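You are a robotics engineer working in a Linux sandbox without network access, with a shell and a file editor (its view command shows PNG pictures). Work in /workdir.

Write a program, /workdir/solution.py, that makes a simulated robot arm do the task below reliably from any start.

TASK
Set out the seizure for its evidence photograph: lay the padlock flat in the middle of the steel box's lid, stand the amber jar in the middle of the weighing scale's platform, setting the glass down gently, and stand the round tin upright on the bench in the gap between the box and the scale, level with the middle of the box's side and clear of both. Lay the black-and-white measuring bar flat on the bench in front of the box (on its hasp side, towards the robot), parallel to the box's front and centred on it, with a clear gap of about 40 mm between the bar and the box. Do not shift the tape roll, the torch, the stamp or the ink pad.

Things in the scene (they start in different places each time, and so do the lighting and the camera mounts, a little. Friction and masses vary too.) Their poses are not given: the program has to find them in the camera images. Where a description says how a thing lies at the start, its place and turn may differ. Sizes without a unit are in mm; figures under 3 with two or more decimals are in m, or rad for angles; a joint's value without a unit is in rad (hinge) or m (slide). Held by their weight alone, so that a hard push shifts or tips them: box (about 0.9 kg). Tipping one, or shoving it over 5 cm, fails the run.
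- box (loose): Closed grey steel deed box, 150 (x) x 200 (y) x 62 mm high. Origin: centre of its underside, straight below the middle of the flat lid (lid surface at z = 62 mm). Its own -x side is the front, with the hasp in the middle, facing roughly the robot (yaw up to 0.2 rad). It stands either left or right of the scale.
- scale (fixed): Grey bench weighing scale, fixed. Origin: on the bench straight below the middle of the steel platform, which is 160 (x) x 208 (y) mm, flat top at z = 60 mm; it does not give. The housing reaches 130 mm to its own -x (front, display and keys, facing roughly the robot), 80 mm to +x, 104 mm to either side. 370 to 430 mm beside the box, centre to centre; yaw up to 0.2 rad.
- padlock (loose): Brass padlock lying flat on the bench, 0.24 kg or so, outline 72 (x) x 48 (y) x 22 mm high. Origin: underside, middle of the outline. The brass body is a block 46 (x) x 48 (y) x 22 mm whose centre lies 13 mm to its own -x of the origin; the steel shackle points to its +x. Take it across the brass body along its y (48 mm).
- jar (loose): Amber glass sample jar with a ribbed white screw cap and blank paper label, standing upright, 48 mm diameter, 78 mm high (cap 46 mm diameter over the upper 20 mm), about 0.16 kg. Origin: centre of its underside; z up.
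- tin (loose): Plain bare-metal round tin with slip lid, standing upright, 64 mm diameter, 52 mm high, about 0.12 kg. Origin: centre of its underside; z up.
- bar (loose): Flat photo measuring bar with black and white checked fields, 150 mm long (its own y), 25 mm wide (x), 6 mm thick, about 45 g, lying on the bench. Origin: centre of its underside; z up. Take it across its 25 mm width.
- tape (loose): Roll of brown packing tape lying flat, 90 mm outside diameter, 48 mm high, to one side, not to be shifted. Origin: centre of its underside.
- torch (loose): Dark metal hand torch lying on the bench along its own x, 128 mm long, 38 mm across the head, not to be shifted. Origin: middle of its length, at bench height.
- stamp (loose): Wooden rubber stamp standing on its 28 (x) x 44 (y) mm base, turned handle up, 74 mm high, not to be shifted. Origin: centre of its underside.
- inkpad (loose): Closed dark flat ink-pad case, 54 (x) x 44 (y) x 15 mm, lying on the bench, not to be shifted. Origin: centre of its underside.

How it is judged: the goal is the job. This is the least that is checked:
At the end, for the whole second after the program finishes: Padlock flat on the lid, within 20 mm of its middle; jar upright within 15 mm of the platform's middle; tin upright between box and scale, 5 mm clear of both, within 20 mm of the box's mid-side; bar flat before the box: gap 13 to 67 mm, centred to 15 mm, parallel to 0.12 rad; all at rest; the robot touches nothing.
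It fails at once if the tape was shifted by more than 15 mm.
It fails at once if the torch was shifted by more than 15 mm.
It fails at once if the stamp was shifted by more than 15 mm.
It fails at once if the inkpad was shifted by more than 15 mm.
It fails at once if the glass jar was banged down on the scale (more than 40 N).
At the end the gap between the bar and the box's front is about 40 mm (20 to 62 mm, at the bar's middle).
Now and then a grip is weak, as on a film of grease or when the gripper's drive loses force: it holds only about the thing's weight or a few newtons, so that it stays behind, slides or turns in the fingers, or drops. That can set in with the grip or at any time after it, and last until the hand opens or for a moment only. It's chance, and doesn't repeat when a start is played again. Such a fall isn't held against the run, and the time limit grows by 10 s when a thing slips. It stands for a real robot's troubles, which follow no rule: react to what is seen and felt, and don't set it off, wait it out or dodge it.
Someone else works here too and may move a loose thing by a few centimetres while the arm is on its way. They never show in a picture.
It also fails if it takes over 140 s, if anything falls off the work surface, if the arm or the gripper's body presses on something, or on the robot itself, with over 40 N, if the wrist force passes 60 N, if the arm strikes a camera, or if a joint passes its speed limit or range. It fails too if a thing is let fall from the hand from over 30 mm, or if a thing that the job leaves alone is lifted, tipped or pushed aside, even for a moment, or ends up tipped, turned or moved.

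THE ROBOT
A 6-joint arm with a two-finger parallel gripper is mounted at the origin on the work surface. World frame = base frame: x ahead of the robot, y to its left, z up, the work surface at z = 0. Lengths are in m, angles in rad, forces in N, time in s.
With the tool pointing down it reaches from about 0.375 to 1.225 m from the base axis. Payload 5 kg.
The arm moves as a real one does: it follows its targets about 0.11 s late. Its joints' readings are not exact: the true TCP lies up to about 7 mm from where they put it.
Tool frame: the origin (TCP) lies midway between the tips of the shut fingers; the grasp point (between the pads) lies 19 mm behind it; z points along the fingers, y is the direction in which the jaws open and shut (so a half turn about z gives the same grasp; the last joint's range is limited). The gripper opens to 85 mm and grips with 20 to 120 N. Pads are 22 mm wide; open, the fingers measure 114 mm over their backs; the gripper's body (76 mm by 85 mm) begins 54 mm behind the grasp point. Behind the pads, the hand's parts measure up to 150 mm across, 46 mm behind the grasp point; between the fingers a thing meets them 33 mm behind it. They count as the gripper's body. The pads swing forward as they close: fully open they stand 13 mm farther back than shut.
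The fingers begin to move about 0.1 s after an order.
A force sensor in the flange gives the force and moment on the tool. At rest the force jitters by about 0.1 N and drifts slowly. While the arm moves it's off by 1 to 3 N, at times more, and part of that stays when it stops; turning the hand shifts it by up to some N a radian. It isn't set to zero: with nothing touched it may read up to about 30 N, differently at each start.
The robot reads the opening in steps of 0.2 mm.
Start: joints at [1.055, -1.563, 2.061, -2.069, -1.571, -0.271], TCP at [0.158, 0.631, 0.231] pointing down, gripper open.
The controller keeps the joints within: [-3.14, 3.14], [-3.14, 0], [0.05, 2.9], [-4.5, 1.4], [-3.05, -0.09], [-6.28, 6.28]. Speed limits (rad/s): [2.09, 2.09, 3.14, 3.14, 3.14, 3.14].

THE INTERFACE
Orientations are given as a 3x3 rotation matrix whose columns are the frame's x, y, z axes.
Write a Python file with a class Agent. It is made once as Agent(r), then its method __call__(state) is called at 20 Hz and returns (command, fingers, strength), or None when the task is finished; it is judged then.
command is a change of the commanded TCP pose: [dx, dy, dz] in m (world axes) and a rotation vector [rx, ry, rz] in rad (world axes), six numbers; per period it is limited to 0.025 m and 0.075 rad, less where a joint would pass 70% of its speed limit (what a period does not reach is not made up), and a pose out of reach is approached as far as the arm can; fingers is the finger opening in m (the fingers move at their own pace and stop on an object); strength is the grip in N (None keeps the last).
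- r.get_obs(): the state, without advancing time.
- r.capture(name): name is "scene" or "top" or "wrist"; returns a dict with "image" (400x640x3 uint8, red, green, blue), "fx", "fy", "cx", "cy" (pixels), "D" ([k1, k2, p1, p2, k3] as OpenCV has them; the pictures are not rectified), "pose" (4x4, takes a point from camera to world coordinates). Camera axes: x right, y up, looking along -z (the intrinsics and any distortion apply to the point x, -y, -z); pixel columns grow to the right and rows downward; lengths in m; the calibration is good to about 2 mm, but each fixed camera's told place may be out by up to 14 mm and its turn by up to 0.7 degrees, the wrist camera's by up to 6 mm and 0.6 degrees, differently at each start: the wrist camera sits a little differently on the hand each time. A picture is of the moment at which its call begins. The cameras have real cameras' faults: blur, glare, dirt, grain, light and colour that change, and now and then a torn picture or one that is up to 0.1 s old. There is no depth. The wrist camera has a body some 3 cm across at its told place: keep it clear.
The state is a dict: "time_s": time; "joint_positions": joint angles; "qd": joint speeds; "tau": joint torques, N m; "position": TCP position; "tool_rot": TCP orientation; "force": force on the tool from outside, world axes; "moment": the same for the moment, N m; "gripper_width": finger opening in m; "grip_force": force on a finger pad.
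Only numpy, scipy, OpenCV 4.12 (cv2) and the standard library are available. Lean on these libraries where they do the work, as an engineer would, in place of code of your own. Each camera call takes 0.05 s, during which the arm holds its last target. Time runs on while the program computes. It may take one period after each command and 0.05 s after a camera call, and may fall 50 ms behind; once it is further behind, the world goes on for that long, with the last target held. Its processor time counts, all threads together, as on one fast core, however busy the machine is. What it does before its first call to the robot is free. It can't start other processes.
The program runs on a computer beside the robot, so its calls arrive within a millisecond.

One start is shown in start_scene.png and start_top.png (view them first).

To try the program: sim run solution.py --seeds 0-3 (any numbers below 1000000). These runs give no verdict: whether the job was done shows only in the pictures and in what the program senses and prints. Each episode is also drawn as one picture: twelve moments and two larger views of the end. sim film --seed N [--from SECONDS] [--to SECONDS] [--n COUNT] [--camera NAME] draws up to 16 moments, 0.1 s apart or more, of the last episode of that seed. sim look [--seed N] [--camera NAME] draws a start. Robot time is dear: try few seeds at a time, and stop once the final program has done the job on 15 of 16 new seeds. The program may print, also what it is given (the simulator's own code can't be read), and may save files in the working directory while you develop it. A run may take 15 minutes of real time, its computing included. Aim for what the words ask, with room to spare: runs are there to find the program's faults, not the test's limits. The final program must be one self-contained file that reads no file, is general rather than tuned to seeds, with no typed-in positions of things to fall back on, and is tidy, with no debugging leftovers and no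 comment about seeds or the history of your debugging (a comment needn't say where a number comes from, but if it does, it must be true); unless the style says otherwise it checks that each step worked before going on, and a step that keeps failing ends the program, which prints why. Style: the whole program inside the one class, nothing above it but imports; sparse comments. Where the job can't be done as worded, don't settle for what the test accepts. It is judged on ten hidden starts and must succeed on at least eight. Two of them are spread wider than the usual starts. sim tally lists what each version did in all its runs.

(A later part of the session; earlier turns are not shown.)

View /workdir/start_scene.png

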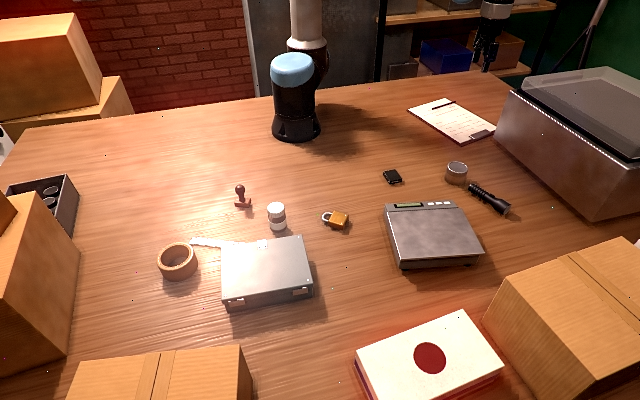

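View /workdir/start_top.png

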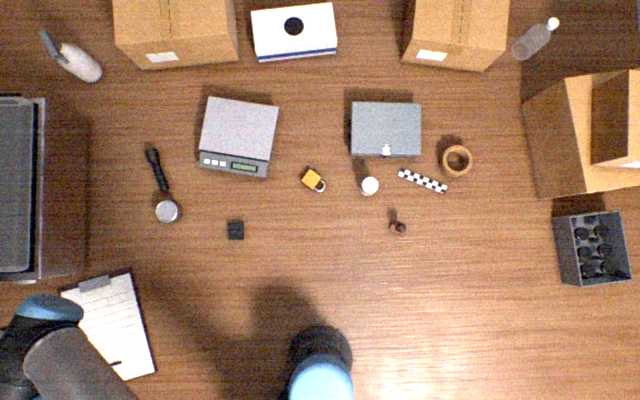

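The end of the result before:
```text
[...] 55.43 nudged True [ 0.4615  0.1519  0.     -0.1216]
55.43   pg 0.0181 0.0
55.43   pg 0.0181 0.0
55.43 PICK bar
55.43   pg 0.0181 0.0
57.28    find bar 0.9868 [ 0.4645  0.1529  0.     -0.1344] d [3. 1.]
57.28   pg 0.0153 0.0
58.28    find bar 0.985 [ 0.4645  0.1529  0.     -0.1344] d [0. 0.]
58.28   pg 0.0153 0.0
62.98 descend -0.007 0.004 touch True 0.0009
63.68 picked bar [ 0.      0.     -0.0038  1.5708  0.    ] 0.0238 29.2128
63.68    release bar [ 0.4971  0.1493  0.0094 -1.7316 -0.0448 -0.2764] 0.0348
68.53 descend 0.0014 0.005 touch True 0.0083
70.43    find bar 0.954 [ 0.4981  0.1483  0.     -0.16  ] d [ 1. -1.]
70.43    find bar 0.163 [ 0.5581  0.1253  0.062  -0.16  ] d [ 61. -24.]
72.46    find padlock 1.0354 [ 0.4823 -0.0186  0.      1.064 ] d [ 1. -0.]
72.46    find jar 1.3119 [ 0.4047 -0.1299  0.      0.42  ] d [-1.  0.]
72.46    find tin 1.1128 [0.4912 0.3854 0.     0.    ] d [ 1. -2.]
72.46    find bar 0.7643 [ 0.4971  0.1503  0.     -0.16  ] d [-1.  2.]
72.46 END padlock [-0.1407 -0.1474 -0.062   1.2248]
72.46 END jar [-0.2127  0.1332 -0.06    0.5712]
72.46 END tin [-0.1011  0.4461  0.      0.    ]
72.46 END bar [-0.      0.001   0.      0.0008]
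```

```bash
cd /workdir; cat -n solution.py | sed -n 1,560p
```

```bash
cd /workdir; cat -n solution.py | sed -n 560,900p
```

```text
     1	from itertools import product
     2	
     3	import cv2
     4	import numpy as np
     5	from scipy import fft
     6	from scipy.optimize import least_squares
     7	from scipy.spatial.transform import Rotation
     8	
     9	
    10	class Agent:
    11	    """Sets out the padlock, jar, tin and bar for the evidence photograph.
    12	
    13	    A thing's pose is (x, y, z of its underside, yaw). A hand pose is (x, y, z, yaw, tilt about x, tilt about y).
    14	    The steps are generators that yield one command per control period.
    15	    """
    16	
    17	    PERIOD = 0.05
    18	    TIME_LIMIT = 140.0
    19	    JOBS = ("padlock", "jar", "tin", "bar")
    20	    BAR_GAP = 0.040
    21	    # Half length, half width, corner radius, height, x of the outline's centre.
    22	    SHAPES = {
    23	        "scale": (0.105, 0.104, 0.0, 0.060, -0.025),
    24	        "box": (0.075, 0.100, 0.0, 0.062, 0.0),
    25	        "bar": (0.0125, 0.075, 0.0, 0.006, 0.0),
    26	        "padlock": (0.036, 0.024, 0.0, 0.022, 0.0),
    27	        "torch": (0.064, 0.019, 0.0, 0.038, 0.0),
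    28	        "tape": (0.045, 0.045, 0.045, 0.048, 0.0),
    29	        "jar": (0.024, 0.024, 0.024, 0.078, 0.0),
    30	        "tin": (0.032, 0.032, 0.032, 0.052, 0.0),
    31	        "inkpad": (0.027, 0.022, 0.0, 0.015, 0.0),
    32	        "stamp": (0.016, 0.016, 0.016, 0.074, 0.0),
    33	    }
    34	    # Parts that stand proud of the outline: the box's hasp and handles, the stamp's base.
    35	    PARTS = {"box": [(0.008, 0.013, 0.0, 0.062, -0.078), (0.042, 0.110, 0.0, 0.055, 0.0)],
    36	             "stamp": [(0.026, 0.026, 0.026, 0.024, 0.0)]}
    37	    # Width in the jaws, TCP height above the underside, grip strength.
    38	    GRIPS = {"padlock": (0.048, 0.005, 45), "jar": (0.048, 0.037, 30), "tin": (0.064, 0.018, 30), "bar": (0.025, 0.003, 30)}
    39	    # Yaws to search: half the range and the step.
    40	    YAWS = {"scale": (0.4, 0.06), "box": (0.4, 0.06), "bar": (np.pi / 2, 0.08), "padlock": (np.pi, 0.2),
    41	            "torch": (np.pi / 2, 0.15), "inkpad": (np.pi / 2, 0.26), "jar": (np.pi, 0.5)}
    42	    MIN_SCORE = {"scale": 0.6, "box": 0.45, "bar": 0.38, "padlock": 0.55, "torch": 0.3, "tape": 0.5, "jar": 0.5,
    43	                 "tin": 0.5, "inkpad": 0.3, "stamp": 0.55}
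    44	    # Hand x, y and yaw for the first look round.
    45	    SURVEY = ((0.44, 0.44, np.pi / 2), (0.47, 0.20, np.pi / 2), (0.59, 0.19, 0.0), (0.59, -0.17, 0.0),
    46	              (0.47, -0.20, -np.pi / 2), (0.44, -0.44, -np.pi / 2))
    47	    LIGHT, GREY, YELLOW, EDGE = range(4)
    48	
    49	    def __init__(self, r):
    50	        cv2.setNumThreads(1)
    51	        self.models = self.make_models()
    52	        self.mount = {"wrist": np.zeros(6), "top": np.zeros(6)}
    53	        self.joint_error = np.zeros(6)
    54	        self.poses = {}
    55	        self.deadline = self.TIME_LIMIT
    56	        self.held, self.held_width = None, 0.0
    57	        self.opening, self.strength = 0.085, 30
    58	        self.r = r
    59	        self.state = r.get_obs()
    60	        self.forces = [self.state["force"]]
    61	        self.command = self.flange(self.state["joint_positions"])
    62	        self.at = np.r_[self.command[:3, 3], np.arctan2(self.command[1, 0], self.command[0, 0]), 0, 0]
    63	        self.steps = self.job()
    64	
    65	    def __call__(self, state):
    66	        self.state = state
    67	        self.forces = self.forces[-15:] + [state["force"]]
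    68	        try:
    69	            return next(self.steps), self.opening, self.strength
    70	        except StopIteration:
    71	            print("Done: all four things are in place.")
    72	        except RuntimeError as reason:
    73	            print("Stopped:", reason)
    74	        return None
    75	
    76	    # ---- the job ----
    77	
    78	    def job(self):
    79	        yield from self.survey()
    80	        tries = dict.fromkeys(self.JOBS, 0)
    81	        checked = False
    82	        while True:
    83	            todo = [name for name in self.JOBS if not self.in_place(name)]
    84	            if not todo:
    85	                if checked or self.state["time_s"] > self.TIME_LIMIT - 6:
    86	                    return
    87	                yield from self.inspect()
    88	                checked = True
    89	                continue
    90	            room = {name: min(self.plan_grasp(name)[0], self.room_at_goal(name), 0.005) for name in todo}
    91	            name = max(todo, key=room.get)
    92	            tries[name] += 1
    93	            if tries[name] > 5:
    94	                raise RuntimeError(f"the {name} is still not in place after five tries")
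    95	            if self.state["time_s"] > self.deadline - 13:
    96	                raise RuntimeError(f"no time is left to move the {name}")
    97	            checked = False
    98	            if name == "bar" and self.plan_grasp(name)[0] < 0.003 and (yield from self.nudge_bar()):
    99	                continue
   100	            hold = yield from self.pick(name)
   101	            if hold is not None:
   102	                yield from self.place(name, hold)
   103	
   104	    def survey(self):
   105	        views = [self.look("top")]
   106	        self.opening = 0.004
   107	        for height, shift in ((0.41, 0.0), (0.34, -0.05)):
   108	            for x, y, yaw in self.SURVEY[::-1 if shift else 1]:
   109	                yield from self.move([[x + shift, y, height, yaw, 0, 0]])
   110	                views.append(self.look())
   111	            missing = self.find_all(views)
   112	            if not missing:
   113	                return
   114	        if set(missing) & {"box", "scale", *self.JOBS}:
   115	            raise RuntimeError("could not find the " + ", ".join(missing))
   116	
   117	    def inspect(self):
   118	        """Look at the finished layout once more, with the camera over the box's lid."""
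   119	        box, scale = self.poses["box"], self.poses["scale"]
   120	        yaw = self.yaws(box[3], np.pi)[0]
   121	        camera = box[:2] + 0.2 * (scale[:2] - box[:2])
   122	        self.opening = 0.085
   123	        yield from self.travel(np.r_[camera - self.turn([0.03, -0.02], yaw), 0.42, yaw, 0, 0])
   124	        view = self.look()
   125	        self.update_neighbours(view, ["box"])
   126	        for name in self.JOBS:
   127	            if self.visible(name, view, self.poses[name]) > 0.8 and not self.relocate(name, [view], 0.05):
   128	                yield from self.search(name)
   129	
   130	    def goal(self, name):
   131	        """Where a thing belongs; the bar's yaw is the only one that matters."""
   132	        box, scale = self.poses["box"], self.poses["scale"]
   133	        if name == "padlock":
   134	            return box + [0, 0, self.SHAPES["box"][3], 0]
   135	        if name == "jar":
   136	            return scale + [0, 0, self.SHAPES["scale"][3], 0]
   137	        if name == "bar":
   138	            ahead = self.SHAPES["box"][0] + self.BAR_GAP + self.SHAPES["bar"][0]
   139	            return box + np.r_[self.turn([-ahead, 0], box[3]), 0, 0]
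   140	        side = np.sign(scale[1] - box[1])
   141	        line = box[:2] + self.turn(np.outer(np.arange(0.1, 0.35, 0.001), [0, side]), box[3])
   142	        middle = np.minimum(self.outside("box", line), self.outside("scale", line))[:150].argmax()
   143	        return np.r_[line[middle], 0, 0]
   144	
   145	    def in_place(self, name):
   146	        pose, goal = self.poses[name], self.goal(name)
   147	        limit = 0.008 if name in ("jar", "bar") else 0.011
   148	        skew = abs(np.sin(pose[3] - goal[3])) if name == "bar" else 0
   149	        return np.linalg.norm(pose[:3] - goal[:3]) < limit and skew < 0.06
   150	
   151	    def room_at_goal(self, name):
   152	        goal = self.goal(name)
   153	        others = [n for n in self.poses if n not in (name, "box", "scale")]
   154	        return self.clearance(self.footprint(name, goal), others) - 0.015
   155	
   156	    def pick(self, name):
   157	        """Take hold of a thing; returns its pose relative to the hand and the hand's pitch, or None."""
   158	        plan = yield from self.approach(name)
   159	        if plan is None:
   160	            return None
   161	        grasp, width, opening = plan
   162	        pose = self.poses[name]
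   163	        self.opening, self.strength = opening, self.GRIPS[name][2]
   164	        yield from self.fingers()
   165	        yield from self.move([np.r_[grasp[:2], self.at[2], grasp[3:]]])
   166	        if not (yield from self.descend(max(grasp[2], pose[2] + 0.009), 0.025)):
   167	            # The bar is thinner than the arm is accurate, so feel for the surface that it lies on.
   168	            if (yield from self.descend(grasp[2] - 0.010 * (name == "bar"), 0.004)):
   169	                grasp[2] = self.at[2] + self.swing(opening) - self.swing(width) + (0.0005 if name == "bar" else 0.002)
   170	                yield from self.move([grasp])
   171	            self.opening = 0.0
   172	            yield from self.fingers()
   173	            if abs(self.state["gripper_width"] - width) < 0.005:
   174	                self.held, self.held_width = name, self.state["gripper_width"]
   175	                along = self.turn(pose[:2] - self.at[:2], -self.at[3])[0]
   176	                return np.array([along, 0, pose[2] - self.at[2], pose[3] - self.at[3], self.turn(self.at[4:], -self.at[3])[1]])
   177	            self.opening = min(0.085, max(opening, self.state["gripper_width"] + 0.01))
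   178	            yield from self.fingers()
   179	        print(f"The fingers did not get hold of the {name}.")
   180	        yield from self.rise(self.top(name) + 0.07)
   181	        return None
   182	
   183	    def approach(self, name):
   184	        """Come down over a thing in stages, looking again until it is seen twice in the same place."""
   185	        self.opening = 0.085
   186	        grasp = self.plan_grasp(name)[1]
   187	        yield from self.travel(np.r_[grasp[:2], max(self.top(name) + 0.07, 0.11), grasp[3], 0, 0])
   188	        for attempt in range(5):
   189	            before, view = self.poses[name], self.look()
   190	            if not self.relocate(name, [view], 0.06):
   191	                yield from self.search(name)
   192	                return None
   193	            if attempt == 0:
   194	                self.update_neighbours(view, self.near(name, 0.1))
   195	            room, grasp, width, opening = self.plan_grasp(name)
   196	            if room < -0.003:
   197	                print(f"There is no room for the fingers around the {name}.")
   198	                return None
   199	            if attempt and np.linalg.norm(self.poses[name][:3] - before[:3]) < 0.006 and abs(grasp[3] - self.at[3]) < 0.3:
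   200	                return grasp, width, opening
   201	            floor = self.poses[name][2]
   202	            hover = np.r_[grasp[:2], max(self.top(name), floor + 0.03) + 0.012, grasp[3], 0, 0]
   203	            while self.hand_room(hover, 0.085, name, floor) < 0.015:
   204	                hover[2] += 0.005
   205	            over = max(self.at[2], self.top(name) + 0.07, 0.11)
   206	            yield from self.move([np.r_[self.at[:2], over, self.at[3:]], np.r_[hover[:2], over, hover[3:]], hover], 0.2)
   207	        return None
   208	
   209	    def place(self, name, hold):
   210	        """Carry the held thing to its goal, or out of the way while that is taken, set it down and look at it."""
   211	        free = self.room_at_goal(name) > -0.012
   212	        for attempt in range(2):
   213	            spot = self.goal(name) if free else self.parking_spot(name)
   214	            release, opening = self.plan_release(name, hold, spot)
   215	            arrived = yield from self.carry(name, hold, release + [0, 0, 0.028, 0, 0, 0])
   216	            if attempt or not arrived or not self.update_neighbours(self.look(), ["box"]):
   217	                break
   218	        floor, level = spot[2], release[2]
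   219	        if not arrived:
   220	            print(f"The {name} is not held firmly and will be taken afresh.")
   221	            self.deadline += 10
   222	            floor = self.floor_under(name) or 0.0
   223	            level = floor - hold[2]
   224	        # The slow stage makes the landing gentle, or confirms a touch that came early.
   225	        yield from self.descend(level + 0.005, 0.016)
   226	        yield from self.descend(level - 0.008, 0.005)
   227	        if not self.dropped():
   228	            self.opening = opening
   229	            yield from self.fingers()
   230	        self.held = None
   231	        self.poses[name] = np.r_[self.at[:2] + self.turn(hold[:2], self.at[3]), floor, self.at[3] + hold[3]]
   232	        yield from self.rise(self.top(name) + 0.07)
   233	        yield from self.check(name)
   234	
   235	    def nudge_bar(self):
   236	        """Push the bar sideways with the fingertips, away from what crowds it; False if that would not help."""
   237	        plan = self.plan_nudge()
   238	        if plan is None:
   239	            return False
   240	        hand, shift, self.opening = plan
   241	        yield from self.travel(np.r_[hand[:2], hand[2] + 0.11, hand[3:]])
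   242	        yield from self.move([hand + [0, 0, 0.06, 0, 0, 0]], 0.1)
   243	        if not (yield from self.descend(hand[2] + 0.007, 0.025)) and (yield from self.descend(hand[2] - 0.012, 0.004)):
   244	            start = self.at + [0, 0, 0.001, 0, 0, 0]
   245	            stroke = np.r_[shift[:2] * (1 + 0.003 / np.linalg.norm(shift)), 0, 0, 0, 0]
   246	            yield from self.move([start])
   247	            yield from self.move([start + stroke, start + stroke * 0.85], 0.02)
   248	            self.poses["bar"] = self.poses["bar"] + shift
   249	        yield from self.rise(self.top("bar") + 0.11)
   250	        yield from self.check("bar")
   251	        return True
   252	
   253	    def check(self, name):
   254	        """See where a thing has come to rest."""
   255	        self.opening = 0.085
   256	        yield from self.fingers()
   257	        view = self.look()
   258	        self.update_neighbours(view, ["box"])
   259	        if not self.relocate(name, [view], 0.06):
   260	            yield from self.search(name)
   261	
   262	    def search(self, name):
   263	        """Find a thing that is not where it was expected: nearby first, then all over the bench."""
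   264	        x, y = self.poses[name][:2] * max(1, 0.45 / np.hypot(*self.poses[name][:2]))
   265	        nearby = [(x, y, 0.3, self.at[3] - turn * np.sign(self.at[3] or 1)) for turn in (0, 1.5)]
   266	        for stations, span in ((nearby, 0.2), ([(x, y, 0.41, yaw) for x, y, yaw in self.SURVEY], 0.25)):
   267	            found = []
   268	            for station in stations:
   269	                yield from self.travel(np.r_[station, 0, 0])
< truncated lines 270-307 >
...d[4]], yaw) + self.turn([0, -lean], spot[3])
   308	            hand = np.r_[spot[:2] - self.turn(hold[:2], yaw), spot[2] - hold[2] + 0.02 * lean, yaw, tilt]
   309	            options.append((0.02 * lean + 0.1 * (0.021 - slack) + 0.001 * abs(yaw - self.at[3]),
   310	                            hand, min(0.085, self.held_width + slack)))
   311	        return self.roomiest(options, name, spot[2])[1:]
   312	
   313	    def plan_nudge(self):
   314	        """Hand pose beside the bar, the shift that would make room for a grasp, and the opening; or None."""
   315	        pose, options = self.poses["bar"], []
   316	        others = [n for n in self.poses if n != "bar" and self.top(n) > pose[2] + 0.003]
   317	        for side, distance in product((-1, 1), (0.012, 0.022, 0.035)):
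   318	            across = np.r_[self.turn([side, 0], pose[3]), 0, 0]
   319	            room = min(self.plan_grasp("bar", distance * across)[0], 0.012)
   320	            if room > 0.004 and self.clearance(self.footprint("bar", pose + distance * across), others) > 0.012:
   321	                options += [(0.1 * distance - room + 0.012 * lean + 0.001 * abs(yaw - self.at[3]),
   322	                             np.r_[(pose - 0.0275 * across)[:3], yaw, self.turn([0, lean * side], pose[3])],
   323	                             distance * across, 0.06)
   324	                            for yaw, lean in product(self.yaws(pose[3], np.pi), (0, 0.25))]
   325	        best = self.roomiest(options, "bar", pose[2])
   326	        return best[1:] if best and best[0] > 0 else None
   327	
   328	    def roomiest(self, options, name, floor):
   329	        """Of options (cost, hand pose, ..., opening), the one whose room is best worth its cost."""
   330	        def worth(room):
   331	            return min(room, 0.012) + 0.1 * min(room, 0.03)
   332	
   333	        merit, best = -np.inf, None
   334	        for cost, hand, *rest in sorted(options, key=lambda option: option[0]):
   335	            if worth(1.0) - cost <= merit:
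   336	                break
   337	            room = self.hand_room(hand, rest[-1], name, floor)
   338	            if worth(room) - cost > merit:
   339	                merit, best = worth(room) - cost, (room, hand, *rest)
   340	        return best
   341	
   342	    def parking_spot(self, name):
   343	        """The nearest place on the bench that is clear of all things and all goals."""
   344	        pose = self.poses[name]
   345	        grid = np.mgrid[0.25:0.6:0.02, -0.4:0.4:0.02].reshape(2, -1).T
   346	        room = np.min([self.outside(n, grid) for n in self.poses if n != name]
   347	                      + [self.outside(n, grid, self.goal(n)) for n in self.JOBS], axis=0)
   348	        free = grid[(room > max(self.SHAPES[name][:2]) + 0.04) & (np.linalg.norm(grid, axis=1) > 0.42)]
   349	        if not len(free):
   350	            raise RuntimeError(f"the place for the {name} is taken and there is nowhere to put it meanwhile")
   351	        return np.r_[free[np.linalg.norm(free - pose[:2], axis=1).argmin()], 0, pose[3]]
   352	
   353	    def near(self, name, distance):
   354	        return [n for n in self.poses if n not in (name, "scale") and self.outside(n, self.poses[name][:2]) < distance]
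   355	
   356	    def yaws(self, yaw, period):
   357	        """The equivalent yaws within the wrist's range, nearest first."""
   358	        yaws = yaw + period * np.arange(-60, 61)
   359	        return sorted(yaws[abs(yaws) < 4.4], key=lambda y: abs(y - self.at[3]))
   360	
   361	    def hand_room(self, hand, opening, name, floor):
   362	        """Distance from the hand to everything but the named thing and what it stands on."""
   363	        sections = self.finger(opening)
   364	        sections = np.concatenate([sections, (sections + np.roll(sections, 1, axis=1)) / 2], axis=1)
   365	        points = np.linspace(sections[:-1], sections[1:], 5).reshape(-1, 3)
   366	        points = np.vstack([points, [(x, y, -0.073) for x in (-0.038, 0.038) for y in (0, 0.02, 0.043)]])
   367	        matrix = self.hand_matrix(hand)
   368	        points = np.vstack([points, points * [1, -1, 1]]) @ matrix[:3, :3].T + matrix[:3, 3]
   369	        return self.clearance(points, [n for n in self.poses if n != name and self.top(n) > floor + 0.003
   370	                                       and self.outside(n, hand[:2]) < 0.15])
   371	
   372	    def clearance(self, points, names):
   373	        room = 1.0
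   374	        for name in names:
   375	            for shape in [self.SHAPES[name]] + self.PARTS.get(name, []):
   376	                across = self.outside(name, points[:, :2], shape=shape)
   377	                over = points[:, 2] - self.poses[name][2] - shape[3]
   378	                room = min(room, np.where((across > 0) & (over > 0), np.hypot(across, over), np.maximum(across, over)).min())
   379	        return room
   380	
   381	    def top(self, name):
   382	        return self.poses[name][2] + self.SHAPES[name][3]
   383	
   384	    def footprint(self, name, pose):
   385	        hx, hy = self.SHAPES[name][:2]
   386	        points = self.to_world(pose, np.mgrid[-hx:hx:9j, -hy:hy:15j, 0:1].reshape(3, -1).T)
   387	        return points[self.outside(name, points[:, :2], pose) < 0.001]
   388	
   389	    # ---- motion ----
   390	
   391	    def step(self, hand):
   392	        """Command one period's motion towards a hand pose."""
   393	        self.at = np.array(hand, float)
   394	        target = self.hand_matrix(self.at)
   395	        shift = target[:3, 3] - self.command[:3, 3]
   396	        spin = Rotation.from_matrix(target[:3, :3] @ self.command[:3, :3].T).as_rotvec()
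   397	        shift *= 0.024 / max(0.024, np.linalg.norm(shift))
   398	        spin *= 0.074 / max(0.074, np.linalg.norm(spin))
   399	        self.command[:3, 3] += shift
   400	        self.command[:3, :3] = Rotation.from_rotvec(spin).as_matrix() @ self.command[:3, :3]
   401	        return np.r_[shift, spin]
   402	
   403	    def actual(self):
   404	        return self.flange(self.state["joint_positions"] + self.joint_error)
   405	
   406	    def settle(self):
   407	        """Wait until the arm is at rest, and count the commanded pose afresh from there."""
   408	        for count in range(20):
   409	            yield self.step(self.at)
   410	            if count >= 3 and np.abs(self.state["qd"]).max() < 0.008:
   411	                break
   412	        self.command = self.actual()
   413	
   414	    def move(self, waypoints, speed=0.4):
   415	        """Follow the waypoints with rounded corners; False if the hand hit something or lost its load."""
   416	        path = np.vstack([self.at, waypoints])
   417	        legs = np.diff(path, axis=0)
   418	        times = np.maximum(np.linalg.norm(legs[:, :3], axis=1) / speed, np.linalg.norm(legs[:, 3:], axis=1) / 1.35)
   419	        times = np.r_[0, np.cumsum(times + 1e-6)]
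   420	        ramp = int(np.clip(times[-1] / self.PERIOD * 2, 1, 6))
   421	        ticks = np.arange(2 - ramp, times[-1] / self.PERIOD + ramp) * self.PERIOD
   422	        samples = np.array([np.convolve(np.interp(ticks, times, axis), np.ones(ramp) / ramp, "valid") for axis in path.T])
   423	        clear = True
   424	        for hand in samples.T:
   425	            yield self.step(hand)
   426	            blocked = np.linalg.norm(self.forces[-1] - np.median(self.forces, axis=0)) > 20 and self.at[2] < 0.25
   427	            if blocked or self.dropped() or (self.slipping() and self.floor_under(self.held) is not None):
   428	                self.at[:3] = self.actual()[:3, 3]
   429	                clear = False
   430	                break
   431	        yield from self.settle()
   432	        return clear
   433	
   434	    def arc(self, hand, bulge=0.0):
   435	        """Hand poses from here to there, curving round the robot's base."""
   436	        share = np.linspace(0, 1, 40)[:, None]
   437	        path = self.at + share * (hand - self.at)
   438	        radius, angle = (np.linspace(f(*self.at[1::-1]), f(*hand[1::-1]), 40) for f in (np.hypot, np.arctan2))
   439	        radius += bulge * np.sin(np.pi * share[:, 0])
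   440	        path[:, 0], path[:, 1] = radius * np.cos(angle), radius * np.sin(angle)
   441	        return path
   442	
   443	    def travel(self, hand):
   444	        """Move the empty hand over the tops of all things."""
   445	        safe = max(self.top(name) for name in self.poses) + 0.03
   446	        path = self.arc(hand)
   447	        path[:, 2] = np.maximum(path[:, 2], safe)
   448	        if not (yield from self.move(np.vstack([path, hand]))):
   449	            raise RuntimeError("the hand ran into something")
   450	
   451	    def carry(self, name, hold, hand):
   452	        """Carry the held thing low, so that a slip is a short fall, going round things or else over them."""
   453	        outline = self.footprint(name, hold)[:, :2] @ [1, 1j]
   454	        span = np.linalg.norm(hand[:2] - self.at[:2])
   455	        routes = []
   456	        for bulge in np.array([0, -0.15, 0.15, -0.3, 0.3]) * span:
   457	            path = self.arc(hand, bulge)
   458	            along = np.r_[0, np.cumsum(np.linalg.norm(np.diff(path[:, :2], axis=0), axis=1))]
   459	            swept = path[:, :2] @ [[1], [1j]] + outline * np.exp(1j * path[:, 3:4])
   460	            floor, risk = np.zeros(len(path)), 0.0
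   461	            for other in self.poses:
   462	                if other != name:
   463	                    close = self.outside(other, np.dstack([swept.real, swept.imag])).min(axis=1) < 0.033
   464	                    floor = np.maximum(floor, close * self.top(other))
   465	                    risk += close.mean() * along[-1] * (1 if other in ("box", "scale") else 4)
   466	            path[:, 2] = (floor - 0.8 * np.abs(along - along[:, None])).max(axis=1) + 0.03 - hold[2]
   467	            routes.append((along[-1] + risk + 10 * (np.linalg.norm(path[1:-1, :2], axis=1).min() < 0.39), path))
   468	        path = min(routes, key=lambda route: route[0])[1]
   469	        return (yield from self.move(path[:1], 0.12)) and (yield from self.move(np.vstack([path, hand]), 0.22))
   470	
   471	    def descend(self, z, speed):
   472	        """Go straight down to height z; True if the hand or its load touched something on the way."""
   473	        rest = np.mean(self.forces[-2:], axis=0)
   474	        lag = 3 * (self.at[2] > z)
   475	        while lag and not self.dropped():
   476	            lag -= self.at[2] <= z
   477	            yield self.step(np.r_[self.at[:2], max(z, self.at[2] - speed * self.PERIOD), self.at[3:]])
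   478	            if self.forces[-1][2] - rest[2] > 3.5:
   479	                contact = self.actual()[2, 3]
   480	                for rebound in (2 * speed * self.PERIOD, 0.0002, 0.0002, 0.0002):
   481	                    yield self.step(np.r_[self.at[:2], contact + rebound, self.at[3:]])
   482	                return True
   483	        return False
   484	
   485	    def rise(self, z=0.0):
   486	        """Go straight up out of the layout, then bring the hand upright."""
   487	        clear = np.r_[self.at[:2], max(z, self.at[2], 0.12), self.at[3:]]
   488	        yield from self.move([clear, clear * [1, 1, 1, 1, 0, 0]], 0.25)
   489	
   490	    def fingers(self):
   491	        """Wait until the fingers have arrived or stopped on something."""
   492	        widths = []
   493	        while len(widths) < 30 and abs(self.state["gripper_width"] - self.opening) > 0.001:
   494	            yield self.step(self.at)
   495	            widths.append(self.state["gripper_width"])
   496	            if len(widths) > 5 and np.ptp(widths[-4:]) < 0.0005:
   497	                break
   498	
   499	    def dropped(self):
   500	        return self.held is not None and self.state["gripper_width"] < 0.004
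   501	
   502	    def slipping(self):
   503	        return self.held is not None and (self.state["grip_force"] < 0.4 * self.strength
   504	                                          or abs(self.state["gripper_width"] - self.held_width) > 0.0012)
   505	
   506	    def floor_under(self, name):
   507	        """Height of the surface below the hand if the named thing could be set down there, else None."""
   508	        xy, radius = self.actual()[:2, 3], max(self.SHAPES[name][:2])
   509	        floor = 0.0
   510	        for other in self.poses:
   511	            distance = self.outside(other, xy)
   512	            if other in ("box", "scale") and distance < -radius:
   513	                floor = self.top(other)
   514	            elif other != name and distance < radius + 0.015:
   515	                return None
   516	        return floor
   517	
   518	    # ---- geometry ----
   519	
   520	    @staticmethod
   521	    def turn(xy, yaw):
   522	        c, s = np.cos(yaw), np.sin(yaw)
   523	        return np.asarray(xy) @ np.array([[c, s], [-s, c]])
   524	
   525	    @staticmethod
   526	    def flange(q):
   527	        """TCP pose for the given joint angles."""
   528	        pose = np.diag([-1.0, -1, 1, 1])
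   529	        links = [(0.181, 0, 1), (0, -0.613, 0), (0, -0.571, 0), (0.174, 0, 1), (0.12, 0, -1), (0.29, 0, 0)]
   530	        for angle, (d, a, t) in zip(q - [0, 0, 0, 0, 0, np.pi / 2], links):
   531	            c, s, u = np.cos(angle), np.sin(angle), 1 - abs(t)
   532	            pose = pose @ np.array([[c, -s * u, s * t, a * c], [s, c * u, -c * t, a * s], [0, t, u, d], [0, 0, 0, 1]])
   533	        return pose
   534	
   535	    @staticmethod
   536	    def hand_matrix(hand):
   537	        c, s = np.cos(hand[3]), np.sin(hand[3])
   538	        pose = np.eye(4)
   539	        pose[:3, :3] = Rotation.from_rotvec([hand[4], hand[5], 0]).as_matrix() @ [[c, s, 0], [s, -c, 0], [0, 0, -1]]
   540	        pose[:3, 3] = hand[:3]
   541	        return pose
   542	
   543	    def to_world(self, pose, points):
   544	        return np.c_[self.turn(points[:, :2], pose[3]), points[:, 2]] + pose[:3]
   545	
   546	    def outside(self, name, xy, pose=None, shape=None):
   547	        """Signed distance of points from a thing's outline, in plan."""
   548	        hx, hy, radius, _, shift = shape or self.SHAPES[name]
   549	        pose = self.poses[name] if pose is None else pose
   550	        d = np.abs(self.turn(xy - pose[:2], -pose[3]) - [shift, 0]) - [hx - radius, hy - radius]
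   551	        return np.linalg.norm(np.maximum(d, 0), axis=-1) + np.minimum(d.max(axis=-1), 0) - radius
   552	
   553	    @staticmethod
   554	    def swing(opening):
   555	        """How far the fingertips stand behind the TCP."""
   556	        return 0.0572 - np.sqrt(0.0575 ** 2 - (opening / 2 - 0.0057) ** 2)
   557	
   558	    def finger(self, opening):
   559	        """Corners of the +y finger's cross-sections, from the tip to the knuckle, in the tool frame."""
   560	        y, s = opening / 2, self.swing(opening)
```

```text
   560	        y, s = opening / 2, self.swing(opening)
   561	        sections = [(0.011, y, y + 0.009, s), (0.011, y, y + 0.015, s + 0.036),
   562	                    (0.018, y, y + 0.032, s + 0.049), (0.019, 0.0, 0.072, 0.098)]
   563	        return np.array([[(-x, a, -d), (x, a, -d), (x, b, -d), (-x, b, -d)] for x, a, b, d in sections])
   564	
   565	    # ---- vision ----
   566	
   567	    def make_models(self):
   568	        """Templates as layers (feature, height, points, weights); edge weights carry twice the normal's angle."""
   569	        def line(a, b):
   570	            a, b = complex(*a), complex(*b)
   571	            n = max(2, int(abs(b - a) / 0.002))
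   572	            return a + (b - a) * (np.arange(n) + 0.5) / n, np.full(n, -((b - a) / abs(b - a)) ** 2)
   573	
   574	        def arc(radius, x=0.0, half=np.pi):
   575	            n = int(half * radius / 0.001)
   576	            u = np.exp(1j * half * (2 * (np.arange(n) + 0.5) / n - 1))
   577	            return x + radius * u, u ** 2
   578	
   579	        def join(*parts):
   580	            return tuple(np.concatenate(p) for p in zip(*parts))
   581	
   582	        def rect(hx, hy, x=0.0, y=0.0):
   583	            c = [(x - hx, y - hy), (x + hx, y - hy), (x + hx, y + hy), (x - hx, y + hy)]
   584	            return join(*[line(c[i - 1], c[i]) for i in range(4)])
   585	
   586	        def edge(weight, z, *parts):
   587	            points, normals = join(*parts)
   588	            return self.EDGE, z, points, weight * normals.conj() / len(points)
   589	
   590	        def patch(feature, weight, z, hx, hy, radius=0.0, x=0.0, y=0.0, rim=0.012):
   591	            step = 0.001 if hx * hy < 0.002 else 0.002
   592	            u, v = np.meshgrid(*[np.arange(-round((h + rim) / step), round((h + rim) / step) + 1) * step
   593	                                 for h in (hx, hy)])
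   594	            a, b = abs(u) - hx + radius, abs(v) - hy + radius
   595	            d = np.hypot(np.maximum(a, 0), np.maximum(b, 0)) + np.minimum(np.maximum(a, b), 0) - radius
   596	            inner, outer = d < 0, (d > 0.002) & (d < rim)
   597	            weights = weight * (inner / inner.sum() - outer / max(outer.sum(), 1))
   598	            return feature, z, (u + x + 1j * (v + y)).ravel(), weights.ravel()
   599	
   600	        def band(weight, z, points, feature=self.LIGHT):
   601	            return feature, z, points, np.full(len(points), weight / len(points))
   602	
   603	        facing = arc(0.0235, half=1.0)
   604	        u, v = (g.ravel() for g in np.meshgrid(np.arange(-0.012, 0.0125, 0.001), np.arange(-0.0745, 0.075, 0.001)))
   605	        checks = np.sign(np.round(u, 4)) * np.sign(np.sin(v * np.pi / 0.015))
   606	        shackle = [join(arc(r, 0.017, np.pi / 2), line((0.011, r), (0.017, r)), line((0.011, -r), (0.017, -r)))
   607	                   for r in (0.019, 0.015, 0.011, 0.007)]
   608	        return {
   609	            "scale": [edge(0.7, 0.060, rect(0.080, 0.104)), patch(self.GREY, 0.5, 0.057, 0.105, 0.104, x=-0.025),
   610	                      patch(self.YELLOW, 0.7, 0.056, 0.007, 0.034, x=-0.107, y=-0.035),
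   611	                      edge(0.35, 0.056, rect(0.007, 0.034, -0.107, -0.035),
   612	                           *[rect(0.006, 0.008, -0.107, y) for y in (0.027, 0.050, 0.073)])],
   613	            "box": [edge(0.8, 0.062, rect(0.0765, 0.1015)), edge(0.6, 0.001, rect(0.075, 0.100)),
   614	                    edge(0.12, 0.063, rect(0.013, 0.012, -0.064)),
   615	                    patch(self.GREY, 0.3, 0.062, 0.0765, 0.1015), patch(self.GREY, 0.3, 0.001, 0.075, 0.100)],
   616	            "bar": [(self.LIGHT, 0.006, u + 1j * v, -2.5 * checks / len(u)), edge(0.4, 0.006, rect(0.0125, 0.075))],
   617	            "padlock": [edge(0.6, 0.022, rect(0.023, 0.024, -0.013)), patch(self.YELLOW, 0.5, 0.020, 0.023, 0.024, x=-0.013),
   618	                        edge(0.4, 0.012, shackle[0], shackle[2]), band(0.15, 0.013, shackle[1][0], self.GREY),
   619	                        band(0.25, 0.014, shackle[1][0]), band(-0.25, 0.011, shackle[3][0])],
   620	            "torch": [patch(self.LIGHT, -0.6, 0.019, 0.064, 0.014), patch(self.GREY, 0.3, 0.019, 0.064, 0.014),
   621	                      edge(0.4, 0.019, rect(0.064, 0.015))],
   622	            "tape": [edge(1.4, 0.048, arc(0.045), arc(0.034)), edge(0.3, 0.0, arc(0.045))],
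   623	            # The jar's "yaw" points at the camera, where its side shows bands: glass, label, glass, cap.
   624	            "jar": [edge(0.5, 0.078, arc(0.023)), edge(0.15, 0.060, facing), edge(0.15, 0.042, facing),
   625	                    edge(0.1, 0.010, facing), patch(self.GREY, 0.2, 0.078, 0.023, 0.023, 0.023),
   626	                    patch(self.LIGHT, 0.3, 0.078, 0.023, 0.023, 0.023),
   627	                    band(0.4, 0.070, facing[0]), band(-1.0, 0.051, facing[0]), band(0.3, 0.027, facing[0]),
   628	                    band(0.3, 0.051, 0.008 + np.array([0.030j, 0.034j, -0.030j, -0.034j]))],
   629	            "tin": [edge(0.8, 0.052, arc(0.0315)), edge(0.2, 0.0, arc(0.0315)),
   630	                    patch(self.GREY, 0.6, 0.052, 0.032, 0.032, 0.032)],
   631	            "inkpad": [edge(0.6, 0.015, rect(0.027, 0.022)), patch(self.LIGHT, -0.5, 0.015, 0.027, 0.022),
   632	                       patch(self.GREY, 0.3, 0.015, 0.027, 0.022)],
   633	            "stamp": [edge(0.9, 0.060, arc(0.014)), patch(self.LIGHT, -0.5, 0.060, 0.013, 0.013, 0.013),
   634	                      patch(self.LIGHT, -0.35, 0.035, 0.008, 0.008, 0.008, rim=0.03),
   635	                      band(-1.0, 0.060, arc(0.007)[0], self.YELLOW)],
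   636	        }
   637	
   638	    def look(self, camera="wrist"):
   639	        """A view: the median of three pictures as light, grey and yellow relative to the bench, and a validity mask."""
   640	        shots = [self.r.capture(camera) for _ in range(3)]
   641	        state, shot = self.r.get_obs(), shots[-1]
   642	        a, b, c = (s["image"] for s in shots)
   643	        image = np.maximum(np.minimum(a, b), np.minimum(np.maximum(a, b), c))
   644	        K = np.array([[shot["fx"], 0, shot["cx"]], [0, shot["fy"], shot["cy"]], [0, 0, 1]])
   645	        image = cv2.GaussianBlur(cv2.undistort(image, K, shot["D"]).astype(np.float32), (0, 0), 0.7)
   646	        red, green, blue = cv2.split(cv2.log(image + 12))
   647	        light, warm, yellow = (red + green + blue) / 3, red - blue, 2 * green - red - blue
   648	        sample = np.stack([f[::8, ::8].ravel() for f in (light, warm, yellow)])
   649	        bench = np.median(sample[:, sample[1] >= 0.6 * np.percentile(sample[1], 92)], axis=1)
   650	        valid = np.zeros(light.shape, np.float32)
   651	        valid[4:-4, 4:-4] = 1
   652	        view = {"camera": camera, "K": K @ np.diag([1, -1, -1]), "pose": shot["pose"], "q": state["joint_positions"]}
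   653	        if camera == "wrist":
   654	            view["pose"] = np.linalg.inv(self.flange(view["q"])) @ shot["pose"]
   655	            to_image = view["K"] @ np.linalg.inv(self.mounted(view))[:3]
   656	            for side in (1, -1):
   657	                sections = self.project(to_image, self.finger(state["gripper_width"]) * [1, side, 1])
   658	                for pair in zip(sections, sections[1:]):
   659	                    hull = cv2.convexHull(np.vstack(pair).astype(np.int32))
   660	                    cv2.fillConvexPoly(valid, hull, 0)
   661	                    cv2.polylines(valid, [hull], True, 0, 20 if self.mount[camera].any() else 40)
   662	        view["features"] = cv2.merge([np.clip(light - bench[0], -1.2, 1.2).astype(np.float32),
   663	                                      np.clip(1 - warm / float(max(bench[1], 0.15)), -0.2, 1),
   664	                                      np.clip((yellow - float(bench[2])) / 0.4, -0.3, 1), valid])
   665	        return view
   666	
   667	    def mounted(self, view):
   668	        error = np.eye(4)
   669	        error[:3, 3] = self.mount[view["camera"]][:3]
   670	        error[:3, :3] = Rotation.from_rotvec(self.mount[view["camera"]][3:]).as_matrix()
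   671	        return view["pose"] @ error
   672	
   673	    def projection(self, view):
   674	        pose = self.mounted(view)
   675	        if view["camera"] == "wrist":
   676	            pose = self.flange(view["q"] + self.joint_error) @ pose
   677	        return view["K"] @ np.linalg.inv(pose)[:3]
   678	
   679	    @staticmethod
   680	    def project(matrix, points):
   681	        h = points @ matrix[:, :3].T + matrix[:, 3]
   682	        return h[..., :2] / h[..., 2:]
   683	
   684	    def plan_view(self, views, feature, origin, shape, res, z):
   685	        """One feature on the level plane z, averaged over the views; axis 0 runs along x."""
   686	        plane = np.array([[0, res, origin[0]], [res, 0, origin[1]], [0, 0, z], [0, 0, 1]])
   687	        total, seen = np.zeros(shape, np.complex64), np.zeros(shape, np.float32)
   688	        for view in views:
   689	            flat = cv2.warpPerspective(view["features"], self.projection(view) @ plane, tuple(shape[::-1]),
   690	                                       flags=cv2.INTER_LINEAR | cv2.WARP_INVERSE_MAP)
   691	            valid = cv2.erode(flat[..., 3], np.ones((5, 5)))
   692	            if feature == self.EDGE:
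   693	                gx, gy = (cv2.split(cv2.Sobel(flat, -1, *d, scale=0.125))[:3] for d in ((0, 1), (1, 0)))
   694	                field = sum((a + 1j * b) ** 2 for a, b in zip(gx, gy)) * valid
   695	                peak = cv2.dilate(np.abs(field), np.ones((2 * round(0.003 / res) + 1,) * 2))
   696	                total += field / (peak + (0.15 * res / np.hypot(2.5 * res, 0.005)) ** 2)
   697	            else:
   698	                total += flat[..., feature] * valid
   699	            seen += valid
   700	        return total / np.maximum(seen, 1 if len(views) < 3 else 1.5)
   701	
   702	    def match(self, name, views, centre, span, res, yaws, allowed=None):
   703	        """Best template score and pose (x, y, z, yaw) within +-span of centre, at centre's height."""
   704	        layers = self.models[name]
   705	        span = np.broadcast_to(span, 2)
   706	        extent = max(np.abs(points).max() for _, _, points, _ in layers)
   707	        shape = np.array([fft.next_fast_len(int(2 * (s + extent) / res) + 2) for s in span])
   708	        origin = centre[:2] - shape // 2 * res
   709	        spectra = [fft.fft2(self.plan_view(views, f, origin, shape, res, centre[2] + z)) for f, z, _, _ in layers]
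   710	        grid = np.moveaxis(np.indices(shape), 0, -1) * res + origin
   711	        barred = (np.abs(grid - centre[:2]) > span).any(axis=-1)
   712	        if allowed is not None:
   713	            barred |= ~allowed(grid)
   714	        best = (-np.inf, None)
   715	        for yaw in yaws:
   716	            total = 0
   717	            for spectrum, (feature, _, points, weights) in zip(spectra, layers):
   718	                cells = points * -np.exp(1j * yaw) / res
   719	                kernel = np.zeros(shape, np.complex64)
   720	                phase = np.exp(-2j * yaw) if feature == self.EDGE else 1
   721	                np.add.at(kernel, (np.rint(cells.real).astype(int), np.rint(cells.imag).astype(int)),
   722	                          (weights * phase).astype(np.complex64))
   723	                total = total + spectrum * fft.fft2(kernel)
   724	            score = fft.ifft2(total).real
   725	            if name == "padlock" and name in self.poses:
   726	                # The shackle shows faintly against grey steel, so favour the way it was pointing.
   727	                score -= 0.06 * (1 - np.cos(yaw - self.poses[name][3]))
   728	            score[barred] = -9
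   729	            cell = np.unravel_index(score.argmax(), shape)
   730	            if score[cell] > best[0]:
   731	                best = (float(score[cell]), np.r_[grid[cell], centre[2], yaw])
   732	        return best
   733	
   734	    def find(self, name, views, centre, span, allowed=None):
   735	        half, step = self.YAWS.get(name, (0, 1))
   736	        yaws = np.arange(-round(half / step), round(half / step) + 1) * step
   737	        score, pose = self.match(name, views, centre, span, 0.003, yaws, allowed)
   738	        return self.refine(name, views, pose) if score > 0 else (score, pose)
   739	
   740	    def refine(self, name, views, pose):
   741	        offsets = np.linspace(-0.8, 0.8, 11) * self.YAWS[name][1] if name in self.YAWS else np.zeros(1)
   742	        return self.match(name, views, pose, 0.005, 0.0015 if name in ("box", "scale") else 0.001, pose[3] + offsets)
   743	
   744	    def visible(self, name, view, pose):
   745	        """The share of a thing's template that a view shows."""
   746	        _, z, points, _ = self.models[name][0]
   747	        pixels = self.project(self.projection(view), self.to_world(pose, np.c_[points.real, points.imag, points.real * 0 + z]))
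   748	        return cv2.remap(view["features"], pixels[None].astype(np.float32), None, cv2.INTER_NEAREST)[..., 3].mean()
   749	
   750	    def calibrate(self, views, names, span):
   751	        """Fit the camera mounts and joint offsets so that all views agree on where the named things are."""
   752	        sightings = []
   753	        for k, name in enumerate(names):
   754	            for i, view in enumerate(views):
   755	                share = self.visible(name, view, self.poses[name])
   756	                if share > 0.75:
   757	                    score, pose = self.match(name, [view], self.poses[name], span, span / 12, self.poses[name][3:])
   758	                    if score > 0.4:
   759	                        z = self.SHAPES[name][3]
   760	                        pixel = self.project(self.projection(view), np.r_[pose[:2], z])
   761	                        sightings.append((i, k, z, pixel, 1.5 if share > 0.97 else 0.6))
   762	        prior = np.r_[[0.003] * 3, [0.005] * 3, [0.007] * 3, [0.006] * 3, [0.0015] * 4]
   763	        places = np.array([self.poses[name][:2] for name in names])
   764	
   765	        def residuals(x):
   766	            errors = x[:16] * prior
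   767	            self.mount, self.joint_error = {"wrist": errors[:6], "top": errors[6:12]}, np.r_[0, errors[12:], 0]
   768	            xy = places + 0.05 * x[16:].reshape(-1, 2)
   769	            matrices = [self.projection(view) for view in views]
   770	            misses = np.ravel([weight * (self.project(matrices[i], np.r_[xy[k], z]) - pixel)
   771	                               for i, k, z, pixel, weight in sightings])
   772	            return np.r_[misses / (1 + misses ** 2 / 4) ** 0.3, x]
   773	
   774	        x = least_squares(residuals, np.zeros(16 + places.size), ftol=1e-4, max_nfev=20).x
   775	        residuals(x)
   776	        for name, xy in zip(names, places + 0.05 * x[16:].reshape(-1, 2)):
   777	            self.poses[name][:2] = xy
   778	
   779	    def find_all(self, views):
   780	        """Locate all things and calibrate on them; returns the names of those not clearly seen."""
   781	        def likeness(pose):
   782	            scores = [self.match("scale", [view], pose, 0.025, 0.002, pose[3] + np.array([-0.03, 0, 0.03]))[0]
   783	                      for view in views if self.visible("scale", view, pose) > 0.7]
   784	            return sum(sorted(scores)[-2:])
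   785	
   786	        # Of the two large grey things the scale is the one whose panel shows in single views.
   787	        far_row = np.array([0.63, 0, 0]), (0.17, 0.42)
   788	        _, first = self.find("scale", views, *far_row)
   789	        _, second = self.find("scale", views, *far_row, lambda xy: abs(xy[..., 1] - first[1]) > 0.25)
   790	        self.poses = {"scale": max(first, second, key=likeness)}
   791	        _, self.poses["box"] = self.find("box", views, *far_row, self.vacant("box", None))
   792	        self.calibrate(views, ["scale", "box"], 0.024)
   793	        for name in self.SHAPES:
   794	            row = far_row if name in self.poses else (np.array([0.44, 0, 0]), (0.34, 0.58))
   795	            if name != "scale":
   796	                _, self.poses[name] = self.find(name, views, *row, self.vacant(name, None))
   797	        self.calibrate(views, ["scale", "box", "bar", "padlock", "tape", "jar", "tin", "inkpad"], 0.012)
   798	        missing = []
   799	        for name, pose in self.poses.items():
   800	            score, self.poses[name] = self.refine(name, views, pose)
   801	            if score < self.MIN_SCORE[name]:
   802	                missing.append(name)
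   803	        return missing
   804	
   805	    def vacant(self, name, support):
   806	        """A test for the places where a thing could lie, on the given support or else on the bench."""
   807	        def test(xy):
   808	            free = np.linalg.norm(xy, axis=-1) > 0.25 if support is None else self.outside(support, xy) < 0
   809	            for other in self.poses:
   810	                if other not in (name, support) and (self.poses[other][2] > 0) == (support is not None):
   811	                    free &= self.outside(other, xy) > min(self.SHAPES[name][:2]) - 0.008
   812	            return free
   813	        return test
   814	
   815	    def locate(self, name, views, centre, span):
   816	        """The best match within `span` of a point, on the bench, the box or the scale."""
   817	        supports = [None] + [support for support in ("box", "scale") if self.outside(support, centre) < span]
   818	        return max((self.find(name, views, np.r_[centre, self.top(support) if support else 0], span, self.vacant(name, support))
   819	                    for support in supports), key=lambda result: result[0])
   820	
   821	    def relocate(self, name, views, span):
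   822	        """Find a thing again near where it was; a weaker match will do at the very place expected."""
   823	        score, pose = self.locate(name, views, self.poses[name][:2], span)
   824	        expected = np.linalg.norm(pose[:3] - self.poses[name][:3]) < 0.006
   825	        found = score > self.MIN_SCORE[name] * (0.7 if expected else 1)
   826	        if found:
   827	            self.poses[name] = pose
   828	        return found
   829	
   830	    def update_neighbours(self, view, names):
   831	        """Notice things that someone has moved; True if any was."""
   832	        moved = False
   833	        for name in names:
   834	            old = self.poses[name]
   835	            share = self.visible(name, view, old)
   836	            if share > (0.3 if name == "box" else 0.7):
   837	                score, pose = self.find(name, [view], old, 0.05)
   838	                margin = 0.15 if name != "box" else 0.04 if share > 0.95 else 0.25
   839	                if score > max(self.MIN_SCORE[name], self.refine(name, [view], old)[0] + margin):
   840	                    self.poses[name], moved = pose, True
   841	        return moved
```

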